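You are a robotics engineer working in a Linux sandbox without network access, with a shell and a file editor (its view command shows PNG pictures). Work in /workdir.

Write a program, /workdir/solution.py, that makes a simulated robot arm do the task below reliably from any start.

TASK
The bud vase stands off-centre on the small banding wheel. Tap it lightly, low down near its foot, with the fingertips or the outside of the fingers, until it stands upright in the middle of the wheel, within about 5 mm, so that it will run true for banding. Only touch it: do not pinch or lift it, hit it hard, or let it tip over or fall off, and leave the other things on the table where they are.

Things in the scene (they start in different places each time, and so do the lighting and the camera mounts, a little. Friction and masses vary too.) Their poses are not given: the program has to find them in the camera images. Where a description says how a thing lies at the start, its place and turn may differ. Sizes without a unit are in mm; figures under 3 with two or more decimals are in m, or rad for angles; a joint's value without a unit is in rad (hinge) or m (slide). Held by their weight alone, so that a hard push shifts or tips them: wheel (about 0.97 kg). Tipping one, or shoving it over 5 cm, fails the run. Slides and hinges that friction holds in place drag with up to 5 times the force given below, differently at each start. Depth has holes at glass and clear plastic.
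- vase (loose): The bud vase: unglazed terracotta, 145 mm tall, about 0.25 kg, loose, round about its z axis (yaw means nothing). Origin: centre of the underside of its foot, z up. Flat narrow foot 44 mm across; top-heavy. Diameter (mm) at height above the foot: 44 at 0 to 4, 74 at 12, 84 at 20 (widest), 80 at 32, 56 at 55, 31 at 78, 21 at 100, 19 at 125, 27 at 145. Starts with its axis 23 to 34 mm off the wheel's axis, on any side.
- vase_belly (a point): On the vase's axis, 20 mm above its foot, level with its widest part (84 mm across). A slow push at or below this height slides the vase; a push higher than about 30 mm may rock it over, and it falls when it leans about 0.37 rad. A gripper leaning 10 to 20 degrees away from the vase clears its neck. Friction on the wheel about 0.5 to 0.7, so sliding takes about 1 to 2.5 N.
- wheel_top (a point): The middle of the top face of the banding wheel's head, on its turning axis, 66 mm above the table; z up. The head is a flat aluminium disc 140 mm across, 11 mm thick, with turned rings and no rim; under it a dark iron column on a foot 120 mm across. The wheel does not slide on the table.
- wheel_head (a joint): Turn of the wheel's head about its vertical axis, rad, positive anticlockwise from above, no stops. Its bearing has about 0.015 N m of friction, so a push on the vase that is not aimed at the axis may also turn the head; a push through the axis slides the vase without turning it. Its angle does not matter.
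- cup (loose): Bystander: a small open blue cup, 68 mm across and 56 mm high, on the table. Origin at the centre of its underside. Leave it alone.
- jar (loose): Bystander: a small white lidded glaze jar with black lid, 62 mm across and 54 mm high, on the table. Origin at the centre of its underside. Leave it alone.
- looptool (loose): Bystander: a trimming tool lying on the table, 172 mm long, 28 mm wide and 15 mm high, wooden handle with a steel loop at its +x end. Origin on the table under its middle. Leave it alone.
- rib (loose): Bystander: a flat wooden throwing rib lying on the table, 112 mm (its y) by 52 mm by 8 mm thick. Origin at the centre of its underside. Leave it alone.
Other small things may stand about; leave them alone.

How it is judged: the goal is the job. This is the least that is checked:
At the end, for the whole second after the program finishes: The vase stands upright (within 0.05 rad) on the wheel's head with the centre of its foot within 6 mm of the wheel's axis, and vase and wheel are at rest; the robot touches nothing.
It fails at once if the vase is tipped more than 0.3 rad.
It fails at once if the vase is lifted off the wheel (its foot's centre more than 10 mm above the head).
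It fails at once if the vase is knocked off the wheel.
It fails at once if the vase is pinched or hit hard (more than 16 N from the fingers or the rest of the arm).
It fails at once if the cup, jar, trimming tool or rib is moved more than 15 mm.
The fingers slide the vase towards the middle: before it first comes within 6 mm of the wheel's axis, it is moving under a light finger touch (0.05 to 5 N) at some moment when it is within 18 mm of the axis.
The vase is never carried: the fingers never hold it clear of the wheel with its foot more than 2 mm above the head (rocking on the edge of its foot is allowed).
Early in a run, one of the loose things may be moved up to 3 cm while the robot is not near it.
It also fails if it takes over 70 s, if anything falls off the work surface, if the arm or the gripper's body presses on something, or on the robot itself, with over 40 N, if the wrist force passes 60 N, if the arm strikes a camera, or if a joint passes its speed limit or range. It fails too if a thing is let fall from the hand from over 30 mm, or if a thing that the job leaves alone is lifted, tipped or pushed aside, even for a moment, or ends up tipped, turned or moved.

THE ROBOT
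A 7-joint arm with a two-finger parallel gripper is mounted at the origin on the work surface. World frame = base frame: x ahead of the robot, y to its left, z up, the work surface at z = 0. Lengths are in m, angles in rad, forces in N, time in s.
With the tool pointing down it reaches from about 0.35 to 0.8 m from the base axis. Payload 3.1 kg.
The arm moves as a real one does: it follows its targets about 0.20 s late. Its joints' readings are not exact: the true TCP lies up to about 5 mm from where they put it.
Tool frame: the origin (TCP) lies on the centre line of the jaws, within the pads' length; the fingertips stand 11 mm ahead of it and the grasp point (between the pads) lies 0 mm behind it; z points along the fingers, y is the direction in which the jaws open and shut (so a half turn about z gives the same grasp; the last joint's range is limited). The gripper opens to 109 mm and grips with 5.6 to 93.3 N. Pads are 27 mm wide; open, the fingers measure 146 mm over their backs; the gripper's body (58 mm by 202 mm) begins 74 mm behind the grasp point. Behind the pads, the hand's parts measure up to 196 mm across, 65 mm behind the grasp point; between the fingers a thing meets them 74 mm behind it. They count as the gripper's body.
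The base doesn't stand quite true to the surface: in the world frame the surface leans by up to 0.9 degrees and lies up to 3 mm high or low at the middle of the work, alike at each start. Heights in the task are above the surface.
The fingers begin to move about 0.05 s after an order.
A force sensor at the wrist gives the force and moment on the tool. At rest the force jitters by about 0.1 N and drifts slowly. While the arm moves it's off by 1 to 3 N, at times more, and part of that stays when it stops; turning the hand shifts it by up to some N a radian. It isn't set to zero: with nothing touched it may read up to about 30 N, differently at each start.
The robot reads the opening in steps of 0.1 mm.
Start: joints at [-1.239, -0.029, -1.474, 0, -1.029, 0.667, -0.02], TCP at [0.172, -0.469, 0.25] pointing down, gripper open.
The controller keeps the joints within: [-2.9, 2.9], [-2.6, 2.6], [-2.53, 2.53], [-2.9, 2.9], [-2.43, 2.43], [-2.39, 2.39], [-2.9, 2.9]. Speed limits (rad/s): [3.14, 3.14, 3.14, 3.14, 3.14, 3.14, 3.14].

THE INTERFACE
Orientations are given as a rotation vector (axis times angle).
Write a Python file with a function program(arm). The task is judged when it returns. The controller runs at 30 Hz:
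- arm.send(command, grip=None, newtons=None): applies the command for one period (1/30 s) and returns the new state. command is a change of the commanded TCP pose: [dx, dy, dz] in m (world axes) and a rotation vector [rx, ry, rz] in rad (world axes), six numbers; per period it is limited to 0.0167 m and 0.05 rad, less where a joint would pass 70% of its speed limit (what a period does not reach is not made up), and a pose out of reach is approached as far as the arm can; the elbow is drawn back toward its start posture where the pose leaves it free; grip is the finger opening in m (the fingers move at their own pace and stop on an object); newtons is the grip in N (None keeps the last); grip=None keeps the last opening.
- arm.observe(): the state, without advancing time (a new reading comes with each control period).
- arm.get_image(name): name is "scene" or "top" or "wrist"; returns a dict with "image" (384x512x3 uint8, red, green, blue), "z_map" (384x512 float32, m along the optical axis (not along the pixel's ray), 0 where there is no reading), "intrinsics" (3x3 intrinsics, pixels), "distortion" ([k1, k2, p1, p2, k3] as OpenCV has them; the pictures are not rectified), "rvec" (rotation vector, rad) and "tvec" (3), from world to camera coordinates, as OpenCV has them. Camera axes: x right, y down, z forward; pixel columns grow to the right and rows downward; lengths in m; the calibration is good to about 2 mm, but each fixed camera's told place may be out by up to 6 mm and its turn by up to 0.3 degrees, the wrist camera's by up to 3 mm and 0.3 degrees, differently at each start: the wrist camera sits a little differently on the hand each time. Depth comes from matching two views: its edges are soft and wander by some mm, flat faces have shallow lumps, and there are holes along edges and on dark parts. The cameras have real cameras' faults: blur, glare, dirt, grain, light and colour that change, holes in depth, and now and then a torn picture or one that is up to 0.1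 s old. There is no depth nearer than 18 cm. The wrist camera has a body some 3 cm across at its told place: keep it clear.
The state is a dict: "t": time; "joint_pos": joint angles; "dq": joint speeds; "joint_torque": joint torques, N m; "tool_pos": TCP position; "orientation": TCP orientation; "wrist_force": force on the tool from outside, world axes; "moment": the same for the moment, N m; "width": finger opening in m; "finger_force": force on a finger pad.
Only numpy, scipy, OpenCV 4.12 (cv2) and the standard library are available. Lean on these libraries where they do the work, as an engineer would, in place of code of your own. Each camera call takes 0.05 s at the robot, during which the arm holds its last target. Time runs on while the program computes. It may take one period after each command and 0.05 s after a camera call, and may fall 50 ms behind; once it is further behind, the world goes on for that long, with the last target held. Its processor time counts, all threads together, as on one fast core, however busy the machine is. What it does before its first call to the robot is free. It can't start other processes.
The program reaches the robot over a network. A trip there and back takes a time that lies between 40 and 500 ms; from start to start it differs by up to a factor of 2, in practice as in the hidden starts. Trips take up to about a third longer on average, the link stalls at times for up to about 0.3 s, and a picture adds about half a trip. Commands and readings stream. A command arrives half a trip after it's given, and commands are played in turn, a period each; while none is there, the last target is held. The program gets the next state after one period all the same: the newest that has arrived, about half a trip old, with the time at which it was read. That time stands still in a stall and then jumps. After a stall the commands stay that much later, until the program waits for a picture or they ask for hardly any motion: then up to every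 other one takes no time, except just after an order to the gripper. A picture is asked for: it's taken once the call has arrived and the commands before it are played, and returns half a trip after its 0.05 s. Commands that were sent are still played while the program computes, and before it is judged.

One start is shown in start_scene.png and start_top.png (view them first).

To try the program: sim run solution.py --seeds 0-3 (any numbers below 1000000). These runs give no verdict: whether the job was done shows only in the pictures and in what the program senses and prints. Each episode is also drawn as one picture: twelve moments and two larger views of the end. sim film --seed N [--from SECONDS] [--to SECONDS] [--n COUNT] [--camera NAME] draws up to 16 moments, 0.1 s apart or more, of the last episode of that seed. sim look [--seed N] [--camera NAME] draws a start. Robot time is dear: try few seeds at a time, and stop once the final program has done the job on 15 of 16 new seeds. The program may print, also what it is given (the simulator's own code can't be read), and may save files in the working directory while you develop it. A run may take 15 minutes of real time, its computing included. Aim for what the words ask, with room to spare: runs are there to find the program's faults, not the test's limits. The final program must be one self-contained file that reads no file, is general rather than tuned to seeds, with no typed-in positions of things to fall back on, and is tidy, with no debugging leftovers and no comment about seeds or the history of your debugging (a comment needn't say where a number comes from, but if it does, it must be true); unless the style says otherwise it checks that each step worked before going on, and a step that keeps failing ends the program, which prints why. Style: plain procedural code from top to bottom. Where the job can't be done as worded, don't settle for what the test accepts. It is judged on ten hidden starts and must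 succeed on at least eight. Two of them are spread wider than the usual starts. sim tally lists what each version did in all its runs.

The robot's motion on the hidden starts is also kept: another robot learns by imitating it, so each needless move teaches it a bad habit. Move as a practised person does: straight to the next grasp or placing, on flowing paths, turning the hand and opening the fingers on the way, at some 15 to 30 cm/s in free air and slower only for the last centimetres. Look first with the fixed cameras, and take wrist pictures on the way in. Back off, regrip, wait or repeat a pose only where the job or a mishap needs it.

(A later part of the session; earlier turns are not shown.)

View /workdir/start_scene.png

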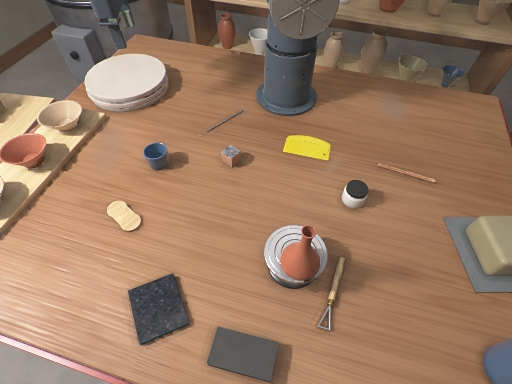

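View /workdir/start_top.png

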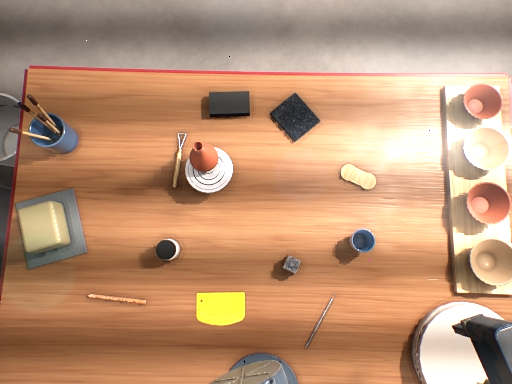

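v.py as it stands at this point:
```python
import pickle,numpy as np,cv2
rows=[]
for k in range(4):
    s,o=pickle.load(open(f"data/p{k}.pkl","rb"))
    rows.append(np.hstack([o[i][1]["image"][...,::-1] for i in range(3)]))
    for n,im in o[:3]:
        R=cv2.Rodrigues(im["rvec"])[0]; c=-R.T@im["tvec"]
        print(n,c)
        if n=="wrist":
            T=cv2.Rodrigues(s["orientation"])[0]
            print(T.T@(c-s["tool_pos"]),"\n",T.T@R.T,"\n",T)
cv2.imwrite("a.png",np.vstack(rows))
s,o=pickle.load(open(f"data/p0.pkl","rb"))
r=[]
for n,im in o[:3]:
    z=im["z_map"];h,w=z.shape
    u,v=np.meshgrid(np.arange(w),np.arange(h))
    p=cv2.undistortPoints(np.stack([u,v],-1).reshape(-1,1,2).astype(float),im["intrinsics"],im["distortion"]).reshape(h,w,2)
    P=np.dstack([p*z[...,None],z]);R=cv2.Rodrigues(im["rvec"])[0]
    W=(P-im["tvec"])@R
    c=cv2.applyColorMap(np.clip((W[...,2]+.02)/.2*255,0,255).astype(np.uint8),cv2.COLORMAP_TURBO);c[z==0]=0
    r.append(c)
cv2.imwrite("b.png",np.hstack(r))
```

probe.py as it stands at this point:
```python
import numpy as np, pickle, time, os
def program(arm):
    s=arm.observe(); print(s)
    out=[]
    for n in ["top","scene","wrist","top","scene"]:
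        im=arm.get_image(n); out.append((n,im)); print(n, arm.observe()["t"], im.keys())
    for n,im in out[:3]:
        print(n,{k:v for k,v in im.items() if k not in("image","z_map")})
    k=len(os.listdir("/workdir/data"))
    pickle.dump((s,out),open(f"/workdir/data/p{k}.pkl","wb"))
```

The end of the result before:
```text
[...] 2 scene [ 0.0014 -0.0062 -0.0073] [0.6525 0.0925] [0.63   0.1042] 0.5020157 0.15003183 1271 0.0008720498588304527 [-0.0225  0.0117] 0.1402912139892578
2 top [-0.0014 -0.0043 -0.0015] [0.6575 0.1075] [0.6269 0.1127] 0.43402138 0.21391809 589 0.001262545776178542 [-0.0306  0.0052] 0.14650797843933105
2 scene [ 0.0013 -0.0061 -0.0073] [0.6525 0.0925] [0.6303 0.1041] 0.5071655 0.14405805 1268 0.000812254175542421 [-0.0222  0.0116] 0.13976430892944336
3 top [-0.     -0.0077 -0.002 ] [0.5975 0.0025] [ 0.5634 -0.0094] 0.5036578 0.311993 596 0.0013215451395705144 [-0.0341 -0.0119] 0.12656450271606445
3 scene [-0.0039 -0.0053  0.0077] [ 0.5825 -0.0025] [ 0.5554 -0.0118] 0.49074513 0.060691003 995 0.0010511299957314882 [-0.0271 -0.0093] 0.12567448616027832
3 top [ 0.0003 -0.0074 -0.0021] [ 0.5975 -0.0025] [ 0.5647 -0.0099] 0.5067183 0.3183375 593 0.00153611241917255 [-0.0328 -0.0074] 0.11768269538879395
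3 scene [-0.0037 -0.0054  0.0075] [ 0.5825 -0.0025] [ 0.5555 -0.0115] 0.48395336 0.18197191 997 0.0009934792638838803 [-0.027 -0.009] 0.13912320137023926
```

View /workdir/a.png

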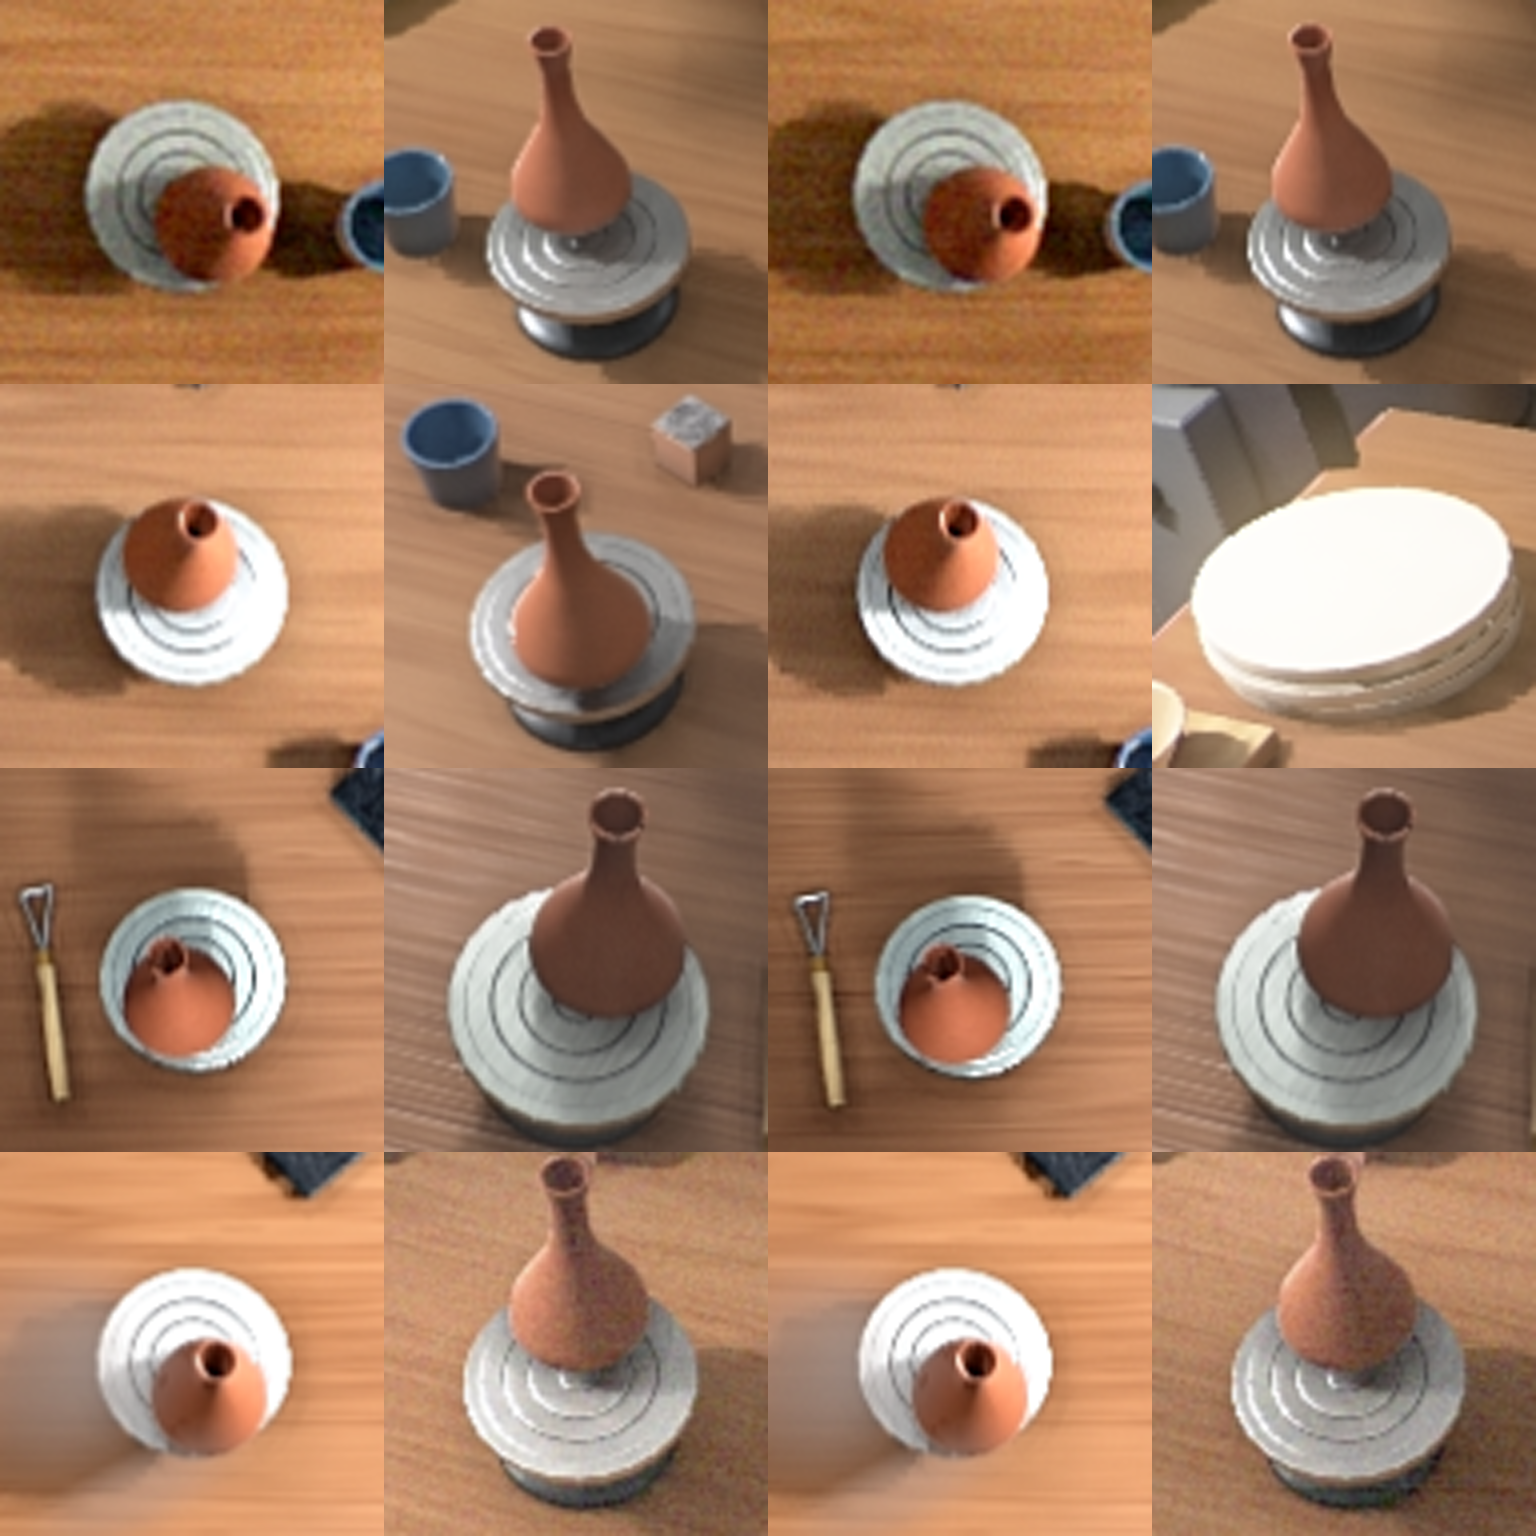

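```bash
cd /workdir; (sed '/^if __name__/,$d' per.py; cat <<'E'
import pickle,os
def hand(head,lean):
    d=np.array([np.cos(head),np.sin(head),0]);up=np.array([0,0,1.])
    z=-up*np.cos(lean)+d*np.sin(lean);x=-d*np.cos(lean)-up*np.sin(lean)
    return Rot.from_matrix(np.c_[x,np.cross(z,x),z])
def wrap(a): return (a+np.pi)%(2*np.pi)-np.pi
def program(arm):
    log=[];pics=[]
    def send(dp,dr,g=None):
        s=arm.send([*dp,*dr],grip=g);log.append((np.r_[dp,dr],s));return s
    def snap(n):
        p=arm.get_image(n);pics.append((n,p,arm.observe(),len(log)));return p
    def wait(n):
        for i in range(n):send(np.zeros(3),np.zeros(3))
    def move(p0,p1,h0,h1,l0,l1,T,g=None):
        n=int(T*30);u=np.linspace(0,1,n+1);u=u*u*(3-2*u)
        for a,b in zip(u,u[1:]):
            send((p1-p0)*(b-a),(hand(h0+(h1-h0)*b,l0+(l1-l0)*b)*hand(h0+(h1-h0)*a,l0+(l1-l0)*a).inv()).as_rotvec(),g)
    c,w,v,*_=find(snap("top"))
    s=arm.observe();p0=s["tool_pos"];x=Rot.from_rotvec(s["orientation"]).as_matrix()[:,0];h0=np.arctan2(-x[1],-x[0])
    d=(w-v)/np.linalg.norm(w-v);az=np.arctan2(v[1],v[0])
    h1=az+np.clip(wrap(np.arctan2(d[1],d[0])-az),-2.7,2.7);L=np.radians(15)
    d=np.array([np.cos(h1),np.sin(h1)])
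    p1=np.r_[v-d*.075,.27]
    move(p0,p1,h0,h1,0,L,4.5,.032);wait(12)
    pic=snap("wrist");r=find(pic);print(w,v,r);c,w,v=r[:3]
    s=arm.observe();print(p1,s["tool_pos"],s["joint_pos"])
    p2=np.r_[v-d*.072,c@np.r_[w,1]+.066+.026]
    pm=(s["tool_pos"]+p2)/2
    move(s["tool_pos"],pm,h1,h1,L,L,1);snap("wrist")
    move(pm,p2,h1,h1,L,L,1);wait(12);snap("wrist");snap("scene")
    s=arm.observe();print(p2,s["tool_pos"],s["joint_pos"])
    p3=np.r_[w-d*.062,p2[2]]
    move(s["tool_pos"],p3,h1,h1,L,L,2);wait(12);snap("wrist");snap("scene")
    p4=np.r_[w-d*.053,p2[2]]
    move(p3,p4,h1,h1,L,L,1);wait(12);snap("wrist")
    s=arm.observe();print(p4,s["tool_pos"],s["joint_pos"])
    p5=p4+np.r_[-d*.04,.07]
    move(p4,p5,h1,h1,L,L,1);wait(12);snap("wrist");snap("top");snap("scene")
    k=len(os.listdir("/workdir/data"))
    pickle.dump((log,pics),open(f"/workdir/data/e{k}.pkl","wb"))
E
) > explore.py; sim run explore.py --seeds 0-1; ls data pics
```

```text
seed 0: ran (16.54 s, 0.24 s of it while the program computed)
  peaks (forces smoothed over 0.04 s; joint_speed as a share of its limit): {'wrist_N': 1.35, 'joint_speed': 0.12}
  printed:
    [0.5975 0.0025] [ 0.56343166 -0.00938549] (array([-0.00858796, -0.00239215, -0.00033499]), array([0.5825, 0.0025]), array([ 0.55326362, -0.00926314]), np.float32(0.59352255), np.float32(-0.0), 1056, np.float64(0.0007057389530355888))
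    [ 0.49261742 -0.0340906   0.27      ] [ 0.49430072 -0.04121047  0.28016799] [-0.23998749 -0.32640137 -1.6980035   0.14128662 -1.07269537  0.47634109
     -0.56269362]
    [ 0.48528194 -0.03298005  0.08665655] [ 0.48548337 -0.03290117  0.08681047] [-0.22460293 -0.24240193 -2.03832043  0.15289153 -0.92779548  0.19886908
     -0.61076841]
    [ 0.53245793 -0.01495828  0.08665655] [ 0.53227082 -0.01492212  0.08647876] [-0.15637822 -0.1007357  -1.92040203  0.13806785 -0.85844063  0.23548888
     -0.54128474]
seed 1: ran (16.16 s, 0.25 s of it while the program computed)
  peaks (forces smoothed over 0.04 s; joint_speed as a share of its limit): {'wrist_N': 1.53, 'joint_speed': 0.21}
  printed:
    [0.6525 0.1025] [0.62512133 0.1110562 ] (array([-0.00704773, -0.00748907, -0.00343785]), array([0.6525, 0.0975]), array([0.62537892, 0.1077677 ]), np.float32(0.5806099), np.float32(-0.0), 1008, np.float64(0.0006661502270789918))
    [0.5535356  0.13342768 0.27      ] [0.55512978 0.1264115  0.27997799] [ 0.33367775 -0.08610682 -1.51087968 -0.15488238 -0.95743984  0.54814978
      0.63065624]
    [0.55665662 0.12924433 0.08323333] [0.55693774 0.12949012 0.083467  ] [ 0.33837442  0.05477309 -1.78483675 -0.17498038 -0.81326434  0.28301626
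      0.70544241]
    [0.60191275 0.11330918 0.08323333] [0.60168166 0.11326877 0.08295704] [ 0.27783237  0.16669928 -1.67149394 -0.16097712 -0.76954726  0.31888987
      0.64021143]
seed 0 drawn, picture: /workdir/pics/film_6_0.png
seed 1 drawn, picture: /workdir/pics/film_6_1.png
2 run
data:
e4.pkl
e5.pkl
p0.pkl
p1.pkl
p2.pkl
p3.pkl

pics:
film_6_0.png
film_6_1.png
```

View /workdir/pics/film_6_0.png

```bash
cd /workdir; cat > v.py <<'E'
import pickle,numpy as np,cv2
for k in range(4):
    s,o=pickle.load(open(f"data/p{k}.pkl","rb"));print(k,o[0][1]["tvec"])
rows=[]
for k in (4,5):
    log,pics=pickle.load(open(f"data/e{k}.pkl","rb"));print(k,pics[0][1]["tvec"])
    w=[p["image"][...,::-1] for n,p,_,_ in pics if n=="wrist"]
    rows+= [np.hstack(w[:3]),np.hstack(w[3:6])]
cv2.imwrite("a.png",np.vstack(rows))
E
python3 v.py
```

View /workdir/a.png

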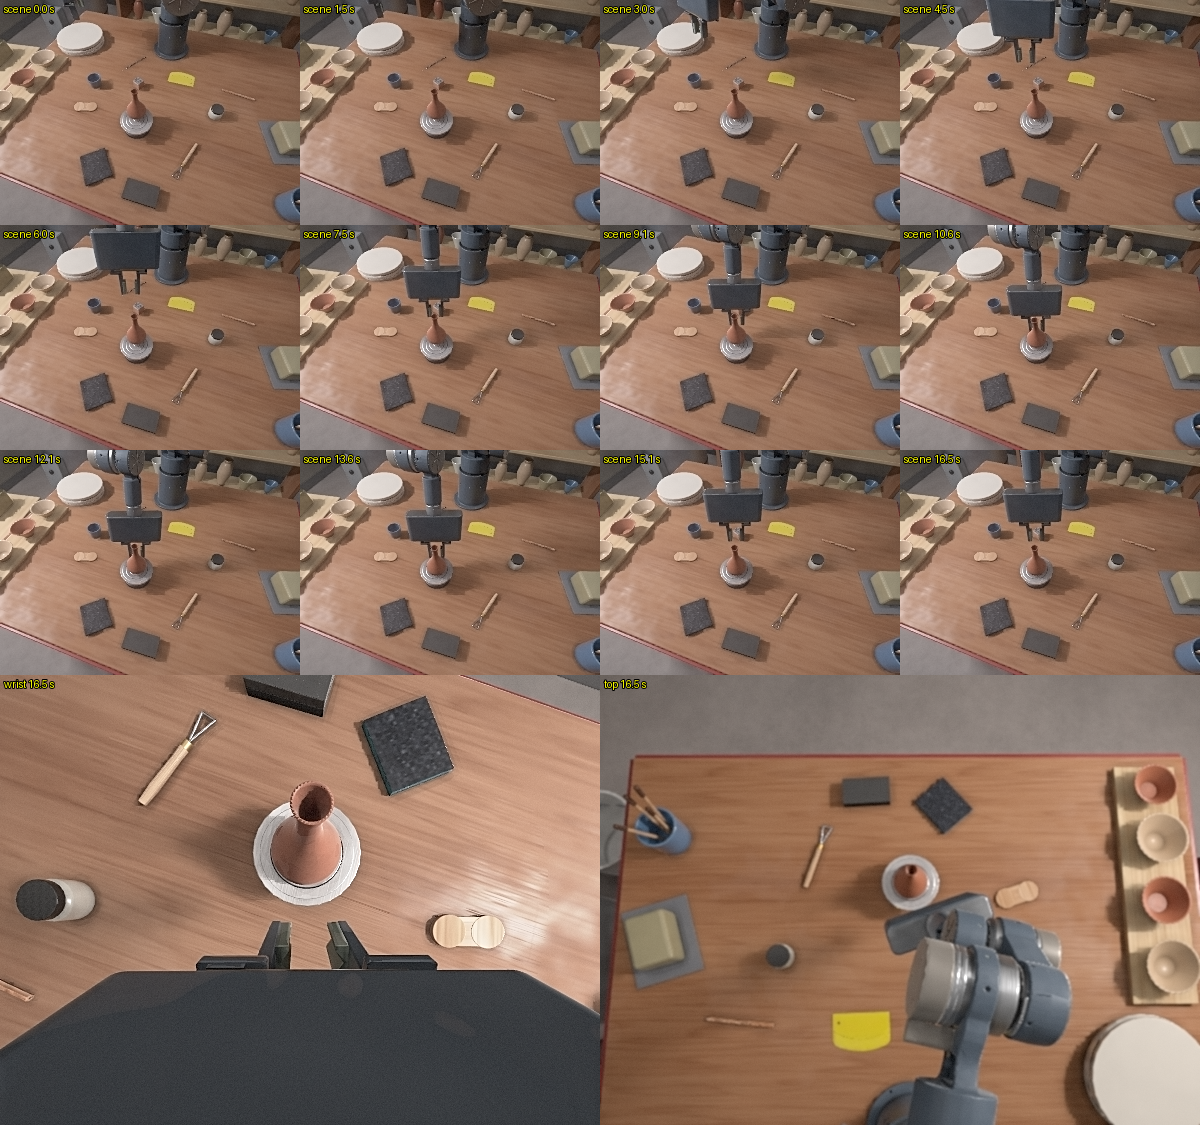

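```text
0 [0.01828194 0.55450513 1.15320307]
1 [0.04041113 0.53275605 1.16710806]
2 [0.05208937 0.54615457 1.14635325]
3 [0.03002238 0.55081739 1.12745886]
4 [0.05208937 0.54615457 1.14635325]
5 [0.03002238 0.55081739 1.12745886]
```

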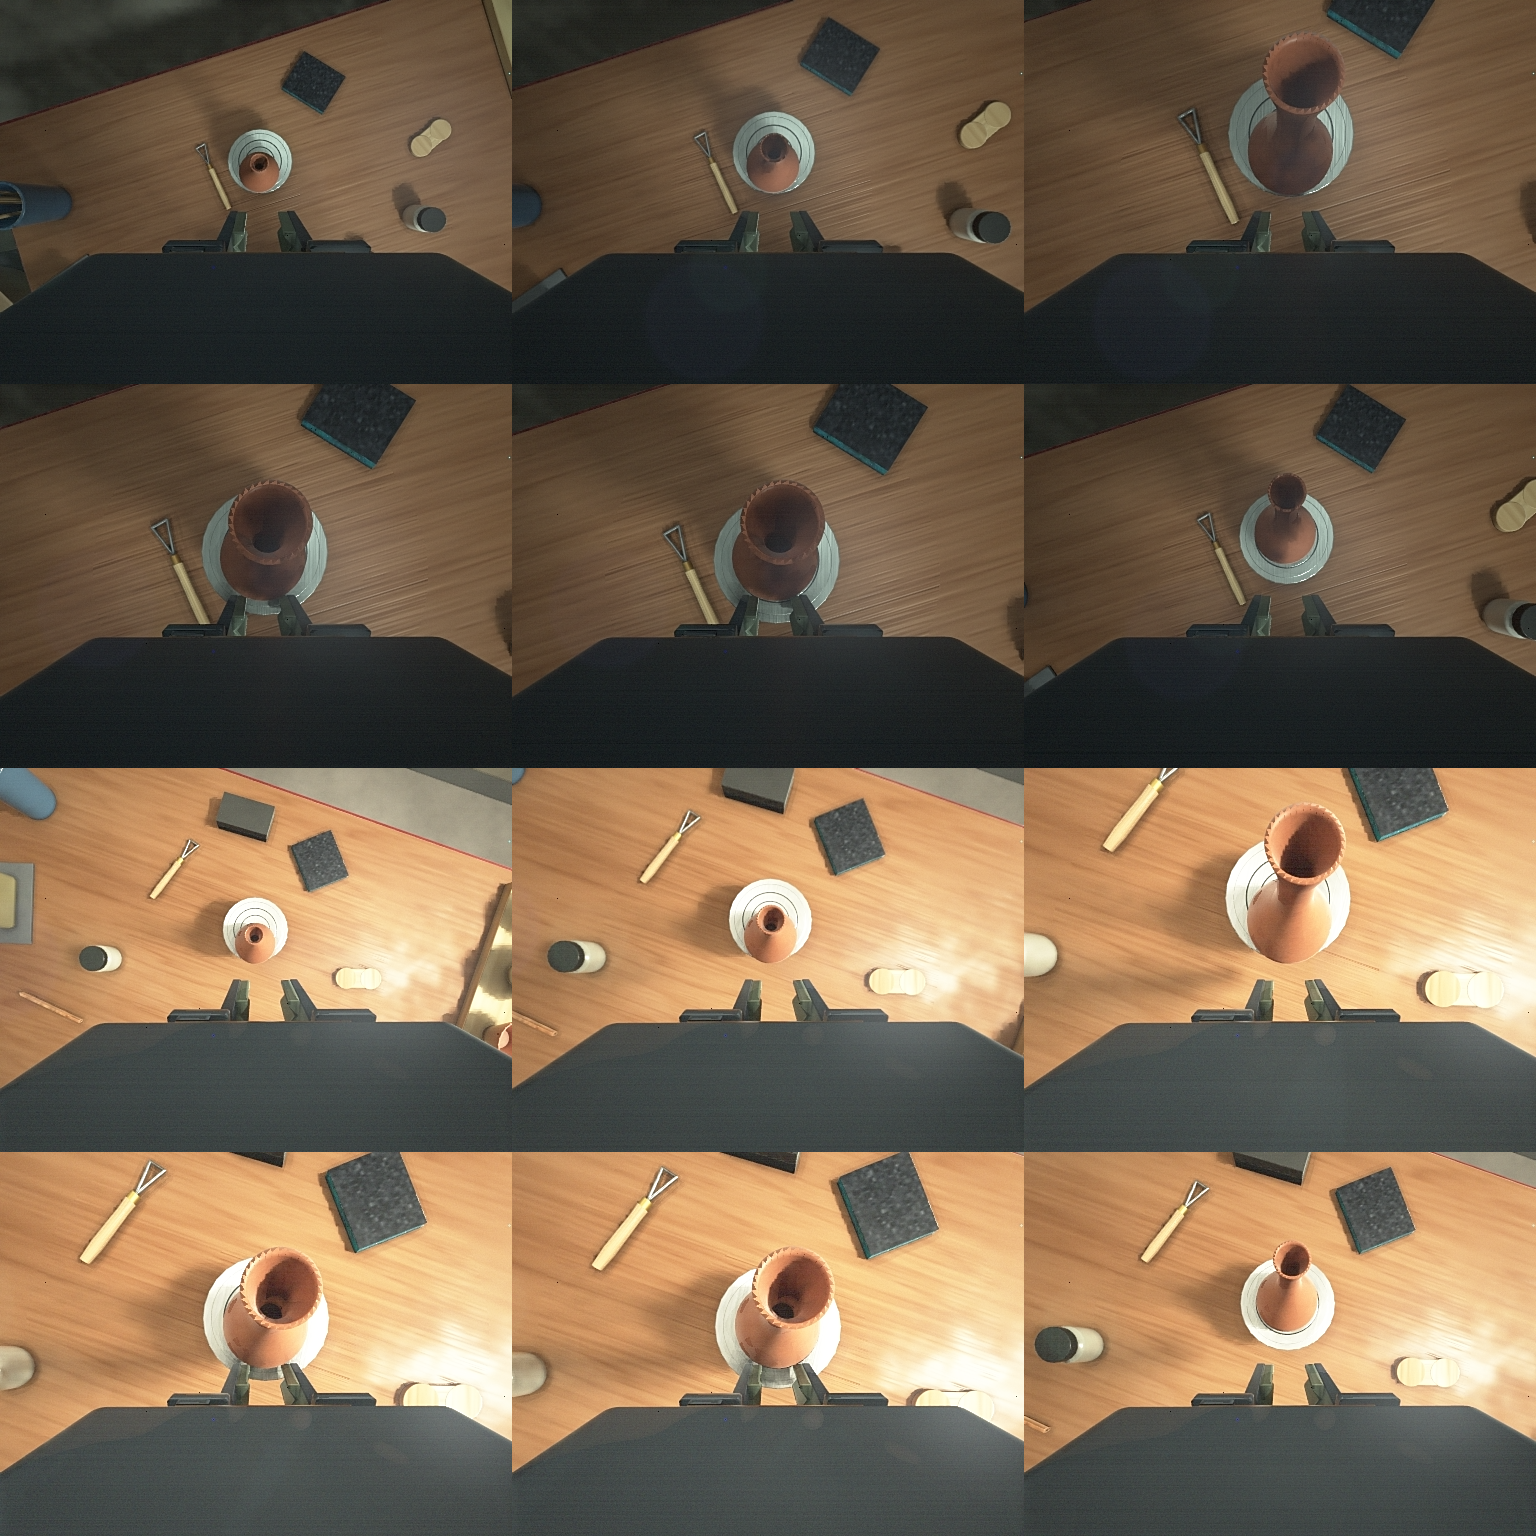

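```bash
cd /workdir; cat > kin.py <<'E'
import pickle,numpy as np,glob
from scipy.spatial.transform import Rotation as Rot
from scipy.optimize import least_squares
np.set_printoptions(precision=4,suppress=True,linewidth=160)
S=[]
for k in (4,5):
    log,pics=pickle.load(open(f"data/e{k}.pkl","rb"));S+=[s for _,s in log[::4]]
Q=np.array([s["joint_pos"] for s in S]);P=np.array([s["tool_pos"] for s in S]);O=Rot.from_rotvec([s["orientation"] for s in S])
import itertools
Z,Y=np.array([0,0,1.]),np.array([0,1.,0])
def chain(Q,ax):
    R=Rot.identity(len(Q));Rs=[]
    for i in range(7): R=R*Rot.from_rotvec(Q[:,i:i+1]*ax[i]);Rs.append(R)
    return Rs
best=[]
for sg in itertools.product([1,-1],repeat=6):
  for a4 in (Z,np.array([1.,0,0])):
   for a7 in (Z,np.array([1.,0,0])):
    ax=[Z,Y*sg[0],Y*sg[1],a4*sg[2],Y*sg[3],Y*sg[4],a7*sg[5]]
    D=chain(Q,ax)[-1].inv()*O; m=D.mean(); best.append(((D*m.inv()).magnitude().max(),ax,m))
best.sort(key=lambda b:b[0]);e,ax,m=best[0];print(e,best[1][0],ax,m.as_matrix())
Rs=chain(Q,ax)
A=np.concatenate([np.tile(np.eye(3)[None],(len(Q),1,1))[:,:,2:]]+[R.as_matrix()[:,:,2:] for R in Rs[1:6]]+[R.as_matrix()[:,:,:1] for R in Rs[:6]]+[Rs[0].as_matrix()[:,:,1:2],Rs[3].as_matrix()[:,:,1:2]],2).reshape(len(Q)*3,-1)
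x=np.linalg.lstsq(A,P.ravel(),rcond=1e-7)[0];print(x,abs(A@x-P.ravel()).max())
log,pics=pickle.load(open(f"data/e5.pkl","rb"))
c=log[0][1]["tool_pos"]+np.cumsum([d[:3] for d,_ in log],0)
print([(n,i,s["t"]) for n,_,s,i in pics])
for i in range(130,len(log),3):
    s=log[i][1];print(i,round(s["t"],2),c[i]*1000,s["tool_pos"]*1000,s["wrist_force"].round(2),s["width"],s["finger_force"])
E
python3 kin.py
cat > v.py <<'E'
import pickle,numpy as np,cv2
rows=[]
for k in (4,5):
    log,pics=pickle.load(open(f"data/e{k}.pkl","rb"))
    w=[p for n,p,_,_ in pics if n=="wrist"]
    r=[cv2.resize(w[i]["image"][90:250,185:345,::-1],None,fx=3.2,fy=3.2,interpolation=cv2.INTER_CUBIC) for i in (0,2,4)]
    rows.append(np.hstack(r))
    f=np.hstack(r).astype(float);ch=f[...,2]-(f[...,0]+f[...,1])/2
    rows.append(cv2.cvtColor(np.clip(ch*2.2+50,0,255).astype(np.uint8),cv2.COLOR_GRAY2BGR))
cv2.imwrite("a.png",np.vstack(rows))
E
python3 v.py
```

View /workdir/a.png

```text
1.1276766080037603e-15 0.20751549015466886 [array([0., 0., 1.]), array([0., 1., 0.]), array([-0., -1., -0.]), array([0., 0., 1.]), array([-0., -1., -0.]), array([0., 1., 0.]), array([0., 0., 1.])] [[ 1.  0.  0.]
 [-0.  1.  0.]
 [ 0. -0.  1.]]
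[ 0.366   0.2961  0.2144  0.2144  0.1345  0.3605  0.     -0.     -0.      0.      0.     -0.      0.017  -0.007 ] 7.216449660063518e-16
[('top', 0, 0.1583), ('wrist', 147, 5.4333), ('wrist', 177, 6.7333), ('wrist', 219, 8.3917), ('scene', 219, 8.6), ('wrist', 291, 11.2583), ('scene', 291, 11.475), ('wrist', 333, 13.1167), ('wrist', 375, 14.7583), ('top', 375, 14.9667), ('scene', 375, 15.1667)]
130 4.67 [491.7926 -35.2366 269.9526] [483.7627 -55.5223 278.9578] [ 1.62  4.09 -9.88] 0.032057999999999996 0.0
133 4.79 [492.5713 -34.201  270.0266] [487.9267 -49.848  279.3707] [ 1.41  4.61 -9.94] 0.032057999999999996 0.0
136 4.89 [492.6241 -34.1309 270.0317] [490.6543 -46.1368 279.6458] [ 1.89  4.76 -9.45] 0.032057999999999996 0.0
139 5.0 [492.6241 -34.1309 270.0317] [492.6786 -43.3779 279.8615] [ 1.92  4.64 -9.53] 0.032057999999999996 0.0
142 5.1 [492.6241 -34.1309 270.0317] [493.6421 -42.0504 279.9703] [  1.27   4.84 -10.02] 0.032057999999999996 0.0
145 5.18 [492.6241 -34.1309 270.0317] [493.9871 -41.61   280.074 ] [ 1.56  4.5  -9.84] 0.032057999999999996 0.0
148 5.58 [492.5666 -34.0784 268.7989] [494.314  -41.1715 280.1582] [ 1.49  4.62 -9.61] 0.032057999999999996 0.0
151 5.67 [492.2901 -33.826  262.8646] [494.3257 -41.1345 280.1441] [ 1.49  4.65 -9.36] 0.032057999999999996 0.0
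154 5.78 [491.8331 -33.409  253.06  ] [494.3763 -41.1189 280.1409] [ 1.46  4.43 -9.6 ] 0.032057999999999996 0.0
157 5.88 [491.2499 -32.8768 240.5463] [494.9059 -41.1787 278.9505] [ 1.68  4.12 -7.79] 0.032057999999999996 0.0
160 5.97 [490.5945 -32.2787 226.4844] [494.5777 -40.9051 272.6908] [ 2.2   4.17 -8.38] 0.032057999999999996 0.0
163 6.08 [489.9211 -31.6642 212.0356] [493.3299 -40.2909 262.9744] [ 1.35  5.57 -8.92] 0.032057999999999996 0.0
166 6.17 [489.2838 -31.0826 198.3608] [493.1532 -39.8745 251.9434] [ 1.01  4.41 -7.73] 0.032057999999999996 0.0
169 6.28 [488.7367 -30.5833 186.6211] [492.2831 -39.2632 237.5788] [ 0.13  4.59 -9.21] 0.032057999999999996 0.0
172 6.38 [488.3338 -30.2156 177.9776] [491.5776 -38.6825 225.1988] [  1.96   4.63 -10.13] 0.032057999999999996 0.0
175 6.46 [488.1294 -30.0291 173.5913] [491.4138 -38.2336 214.5869] [  1.55   4.5  -10.1 ] 0.032057999999999996 0.0
178 6.79 [488.0573 -29.9632 172.0432] [489.5543 -36.9553 185.7678] [  1.32   4.66 -10.27] 0.032057999999999996 0.0
181 6.9 [487.7807 -29.7108 166.1088] [490.3029 -37.1398 184.8572] [ 1.23  4.7  -8.97] 0.032057999999999996 0.0
184 7.0 [487.3237 -29.2938 156.3043] [490.5246 -37.1793 184.4883] [ 1.4   5.23 -9.36] 0.032057999999999996 0.0
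187 7.11 [486.7405 -28.7616 143.7905] [490.8737 -37.2215 182.6495] [ 1.33  5.29 -8.58] 0.032057999999999996 0.0
190 7.21 [486.0852 -28.1635 129.7287] [490.5385 -36.9478 177.0434] [ 1.38  5.03 -8.58] 0.032057999999999996 0.0
193 7.31 [485.4117 -27.549  115.2798] [489.629  -36.4137 167.6035] [ 1.92  5.03 -9.02] 0.032057999999999996 0.0
196 7.41 [484.7744 -26.9674 101.605 ] [488.7374 -35.8046 155.5793] [ 1.01  5.63 -8.83] 0.032057999999999996 0.0
199 7.5 [484.2273 -26.468   89.8653] [487.9856 -35.2254 143.2216] [ 1.36  5.05 -9.05] 0.032057999999999996 0.0
202 7.61 [483.8244 -26.1004  81.2218] [487.1312 -34.5427 128.0767] [  1.46   4.87 -10.39] 0.032057999999999996 0.0
205 7.69 [483.62   -25.9139  76.8356] [486.4893 -34.0294 116.8087] [ 0.85  5.31 -9.35] 0.032057999999999996 0.0
208 7.81 [483.6053 -25.9005  76.5202] [485.6865 -33.4202 102.9737] [  2.17   5.38 -10.43] 0.032057999999999996 0.0
211 7.9 [483.6053 -25.9005  76.5202] [485.1578 -33.0502  94.7341] [ 1.53  5.73 -9.65] 0.032057999999999996 0.0
214 8.01 [483.6053 -25.9005  76.5202] [484.8459 -32.8197  89.2511] [  1.15   4.56 -10.3 ] 0.032057999999999996 0.0
217 8.11 [483.6053 -25.9005  76.5202] [485.6114 -32.9831  88.0617] [ 1.81  4.84 -9.5 ] 0.032057999999999996 0.0
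220 8.67 [483.7307 -25.8516  76.5197] [485.4524 -32.8875  86.7597] [ 1.51  4.55 -9.57] 0.032057999999999996 0.0
223 8.76 [484.3624 -25.6057  76.5172] [485.3923 -32.8707  86.6857] [ 1.72  5.   -9.38] 0.032057999999999996 0.0
226 8.86 [485.475  -25.1726  76.5127] [485.4208 -32.8675  86.6721] [ 1.54  4.72 -9.71] 0.032057999999999996 0.0
229 8.95 [487.0109 -24.5747  76.5066] [485.5317 -32.769   86.5202] [ 1.06  4.68 -9.37] 0.032057999999999996 0.0
232 9.06 [488.9123 -23.8346  76.499 ] [485.5727 -32.2997  85.8327] [ 0.92  4.63 -9.65] 0.032057999999999996 0.0
235 9.17 [491.1215 -22.9746  76.4902] [487.0608 -31.8236  85.9781] [ 1.71  4.63 -9.71] 0.032057999999999996 0.0
238 9.27 [493.5808 -22.0172  76.4803] [488.9348 -31.1359  86.4653] [ 2.04  4.73 -9.33] 0.032057999999999996 0.0
241 9.35 [496.2325 -20.9849  76.4697] [490.2541 -30.5166  86.4947] [ 1.85  4.81 -9.69] 0.032057999999999996 0.0
244 9.45 [499.0189 -19.9003  76.4586] [492.1575 -29.9331  86.464 ] [ 1.46  4.81 -9.39] 0.032057999999999996 0.0
247 9.55 [501.8822 -18.7856  76.4471] [494.4895 -29.1275  86.4952] [ 1.69  4.73 -9.86] 0.032057999999999996 0.0
250 9.66 [504.7647 -17.6635  76.4356] [497.2027 -28.1186  86.4809] [ 1.91  4.13 -9.31] 0.032057999999999996 0.0
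253 9.76 [507.6088 -16.5564  76.4242] [499.5842 -27.1913  86.4382] [ 1.68  4.53 -9.52] 0.032057999999999996 0.0
256 9.87 [510.3567 -15.4867  76.4132] [502.508  -26.0893  86.4563] [ 1.25  4.68 -9.76] 0.032057999999999996 0.0
259 9.96 [512.9507 -14.4769  76.4028] [504.9115 -25.1725  86.4233] [ 0.22  3.97 -9.24] 0.032057999999999996 0.35229152999818325
262 10.07 [515.333  -13.5495  76.3933] [507.8706 -24.0162  86.3403] [ 0.86  4.69 -9.5 ] 0.032057999999999996 0.34233010508614825
265 10.14 [517.4461 -12.7269  76.3848] [509.9544 -23.1139  86.3225] [ 0.91  5.09 -9.65] 0.032057999999999996 0.33008765755425884
268 10.27 [519.232  -12.0317  76.3777] [513.2984 -21.7904  86.3092] [ 0.31  4.48 -9.68] 0.032057999999999996 0.32686726643078146
271 10.36 [520.6332 -11.4862  76.3721] [515.5972 -20.9242  86.3132] [ 0.84  3.98 -9.41] 0.032057999999999996 0.32583420610080793
274 10.46 [521.592  -11.113   76.3683] [517.8416 -20.0645  86.308 ] [ 0.95  4.69 -9.78] 0.032057999999999996 0.32402666499820043
277 10.56 [522.0505 -10.9345  76.3664] [519.7956 -19.333   86.325 ] [ 0.9   4.65 -9.47] 0.032057999999999996 0.32224632841007406
280 10.65 [522.0822 -10.9222  76.3663] [521.2613 -18.7721  86.3356] [ 1.26  4.33 -9.26] 0.032057999999999996 0.3208758593564198
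283 10.77 [522.0822 -10.9222  76.3663] [522.6146 -18.2593  86.3399] [ 0.63  4.53 -9.43] 0.032057999999999996 0.3188234763001674
286 10.85 [522.0822 -10.9222  76.3663] [523.1947 -18.038   86.3579] [ 0.81  4.5  -9.98] 0.032057999999999996 0.31742618038151704
289 10.97 [522.0822 -10.9222  76.3663] [523.5128 -17.9232  86.3856] [ 0.84  4.76 -9.84] 0.032057999999999996 0.32031361901317723
292 11.55 [522.1904 -10.8844  76.3663] [523.7897 -17.8766  86.4665] [  1.11   4.87 -10.1 ] 0.032057999999999996 0.3185924849077537
295 11.65 [522.7116 -10.7026  76.3663] [523.7996 -17.8773  86.469 ] [  0.82   4.85 -10.07] 0.032057999999999996 0.3185884935004424
298 11.73 [523.5727 -10.4022  76.3663] [523.8069 -17.8756  86.4673] [  1.04   4.64 -10.22] 0.032057999999999996 0.3206274306296564
301 11.82 [524.6718 -10.0187  76.3663] [523.9743 -17.834   86.4789] [ 0.85  4.58 -9.91] 0.032057999999999996 0.32015077202458997
304 11.93 [525.9068  -9.5879  76.3663] [524.4239 -17.6631  86.4825] [  1.35   4.39 -10.21] 0.032057999999999996 0.3238064510190952
307 12.05 [527.1758  -9.1452  76.3663] [525.3881 -17.3311  86.4723] [  0.78   4.65 -10.6 ] 0.032057999999999996 0.32124815115871286
310 12.14 [528.3768  -8.7262  76.3663] [526.3404 -16.9923  86.4532] [  1.18   4.53 -10.48] 0.032057999999999996 0.32191305782816926
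313 12.25 [529.4078  -8.3665  76.3663] [527.5969 -16.5352  86.4214] [  1.06   5.05 -10.14] 0.032057999999999996 0.3213679728457919
316 12.35 [530.167   -8.1016  76.3663] [528.7952 -16.104   86.4038] [  1.19   4.91 -10.25] 0.032057999999999996 0.32031324795980254
319 12.44 [530.5522  -7.9672  76.3663] [529.8703 -15.733   86.4077] [ 0.51  5.09 -9.91] 0.032057999999999996 0.31940996217144857
322 12.53 [530.5799  -7.9576  76.3663] [530.7858 -15.4039  86.4027] [ 1.08  5.28 -9.86] 0.032057999999999996 0.31801237443119135
325 12.64 [530.5799  -7.9576  76.3663] [531.5794 -15.1338  86.4015] [ 0.99  4.8  -9.9 ] 0.032057999999999996 0.31782739623395173
328 12.74 [530.5799  -7.9576  76.3663] [532.0063 -14.9896  86.4189] [ 1.13  4.58 -9.95] 0.032057999999999996 0.31666058220253035
331 12.83 [530.5799  -7.9576  76.3663] [532.1393 -14.9366  86.4249] [ 1.07  4.72 -9.99] 0.032057999999999996 0.31954619958469266
334 13.16 [530.0987  -8.1254  77.2581] [532.2717 -14.9265  86.4727] [  1.07   4.58 -10.13] 0.032057999999999996 0.31807716919956874
337 13.29 [527.7823  -8.9336  81.5515] [532.2962 -14.9214  86.4833] [  0.99   4.81 -10.09] 0.032057999999999996 0.318028931135359
340 13.38 [523.9552 -10.2687  88.6448] [532.2981 -14.92    86.4851] [  1.36   4.68 -10.23] 0.032057999999999996 0.31266470602645313
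343 13.49 [519.0706 -11.9728  97.6981] [531.5932 -14.7051  87.759 ] [  0.92   5.24 -10.64] 0.032057999999999996 0.023582655724112556
346 13.59 [513.5817 -13.8878 107.8715] [530.1828 -15.3982  92.8604] [  2.3    4.72 -10.54] 0.032057999999999996 0.0
349 13.69 [507.9417 -15.8554 118.3248] [526.6479 -16.6837  99.2143] [ 2.03  5.5  -9.86] 0.032057999999999996 0.0
352 13.78 [502.6039 -17.7176 128.2181] [522.2285 -18.2274 106.3671] [ 1.49  4.68 -9.26] 0.032057999999999996 0.0
355 13.88 [498.0214 -19.3163 136.7115] [517.7154 -20.1186 115.1757] [  0.82   5.1  -10.1 ] 0.032057999999999996 0.0
358 13.99 [494.6475 -20.4934 142.9648] [511.6592 -22.6358 127.1321] [ 0.7   4.92 -8.03] 0.032057999999999996 0.0
361 14.09 [492.9354 -21.0907 146.1381] [506.4374 -24.6658 136.7812] [ 0.54  5.17 -8.54] 0.032057999999999996 0.0
364 14.19 [492.8123 -21.1336 146.3663] [501.6764 -26.425  144.9077] [ 1.29  4.68 -9.33] 0.032057999999999996 0.0
367 14.29 [492.8123 -21.1336 146.3663] [497.7008 -27.6855 150.6641] [ 1.52  5.2  -9.03] 0.032057999999999996 0.0
370 14.39 [492.8123 -21.1336 146.3663] [495.5361 -28.0957 153.881 ] [ 1.51  4.6  -9.29] 0.032057999999999996 0.0
373 14.47 [492.8123 -21.1336 146.3663] [494.7558 -28.0844 154.9073] [ 1.66  4.68 -9.37] 0.032057999999999996 0.0
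```

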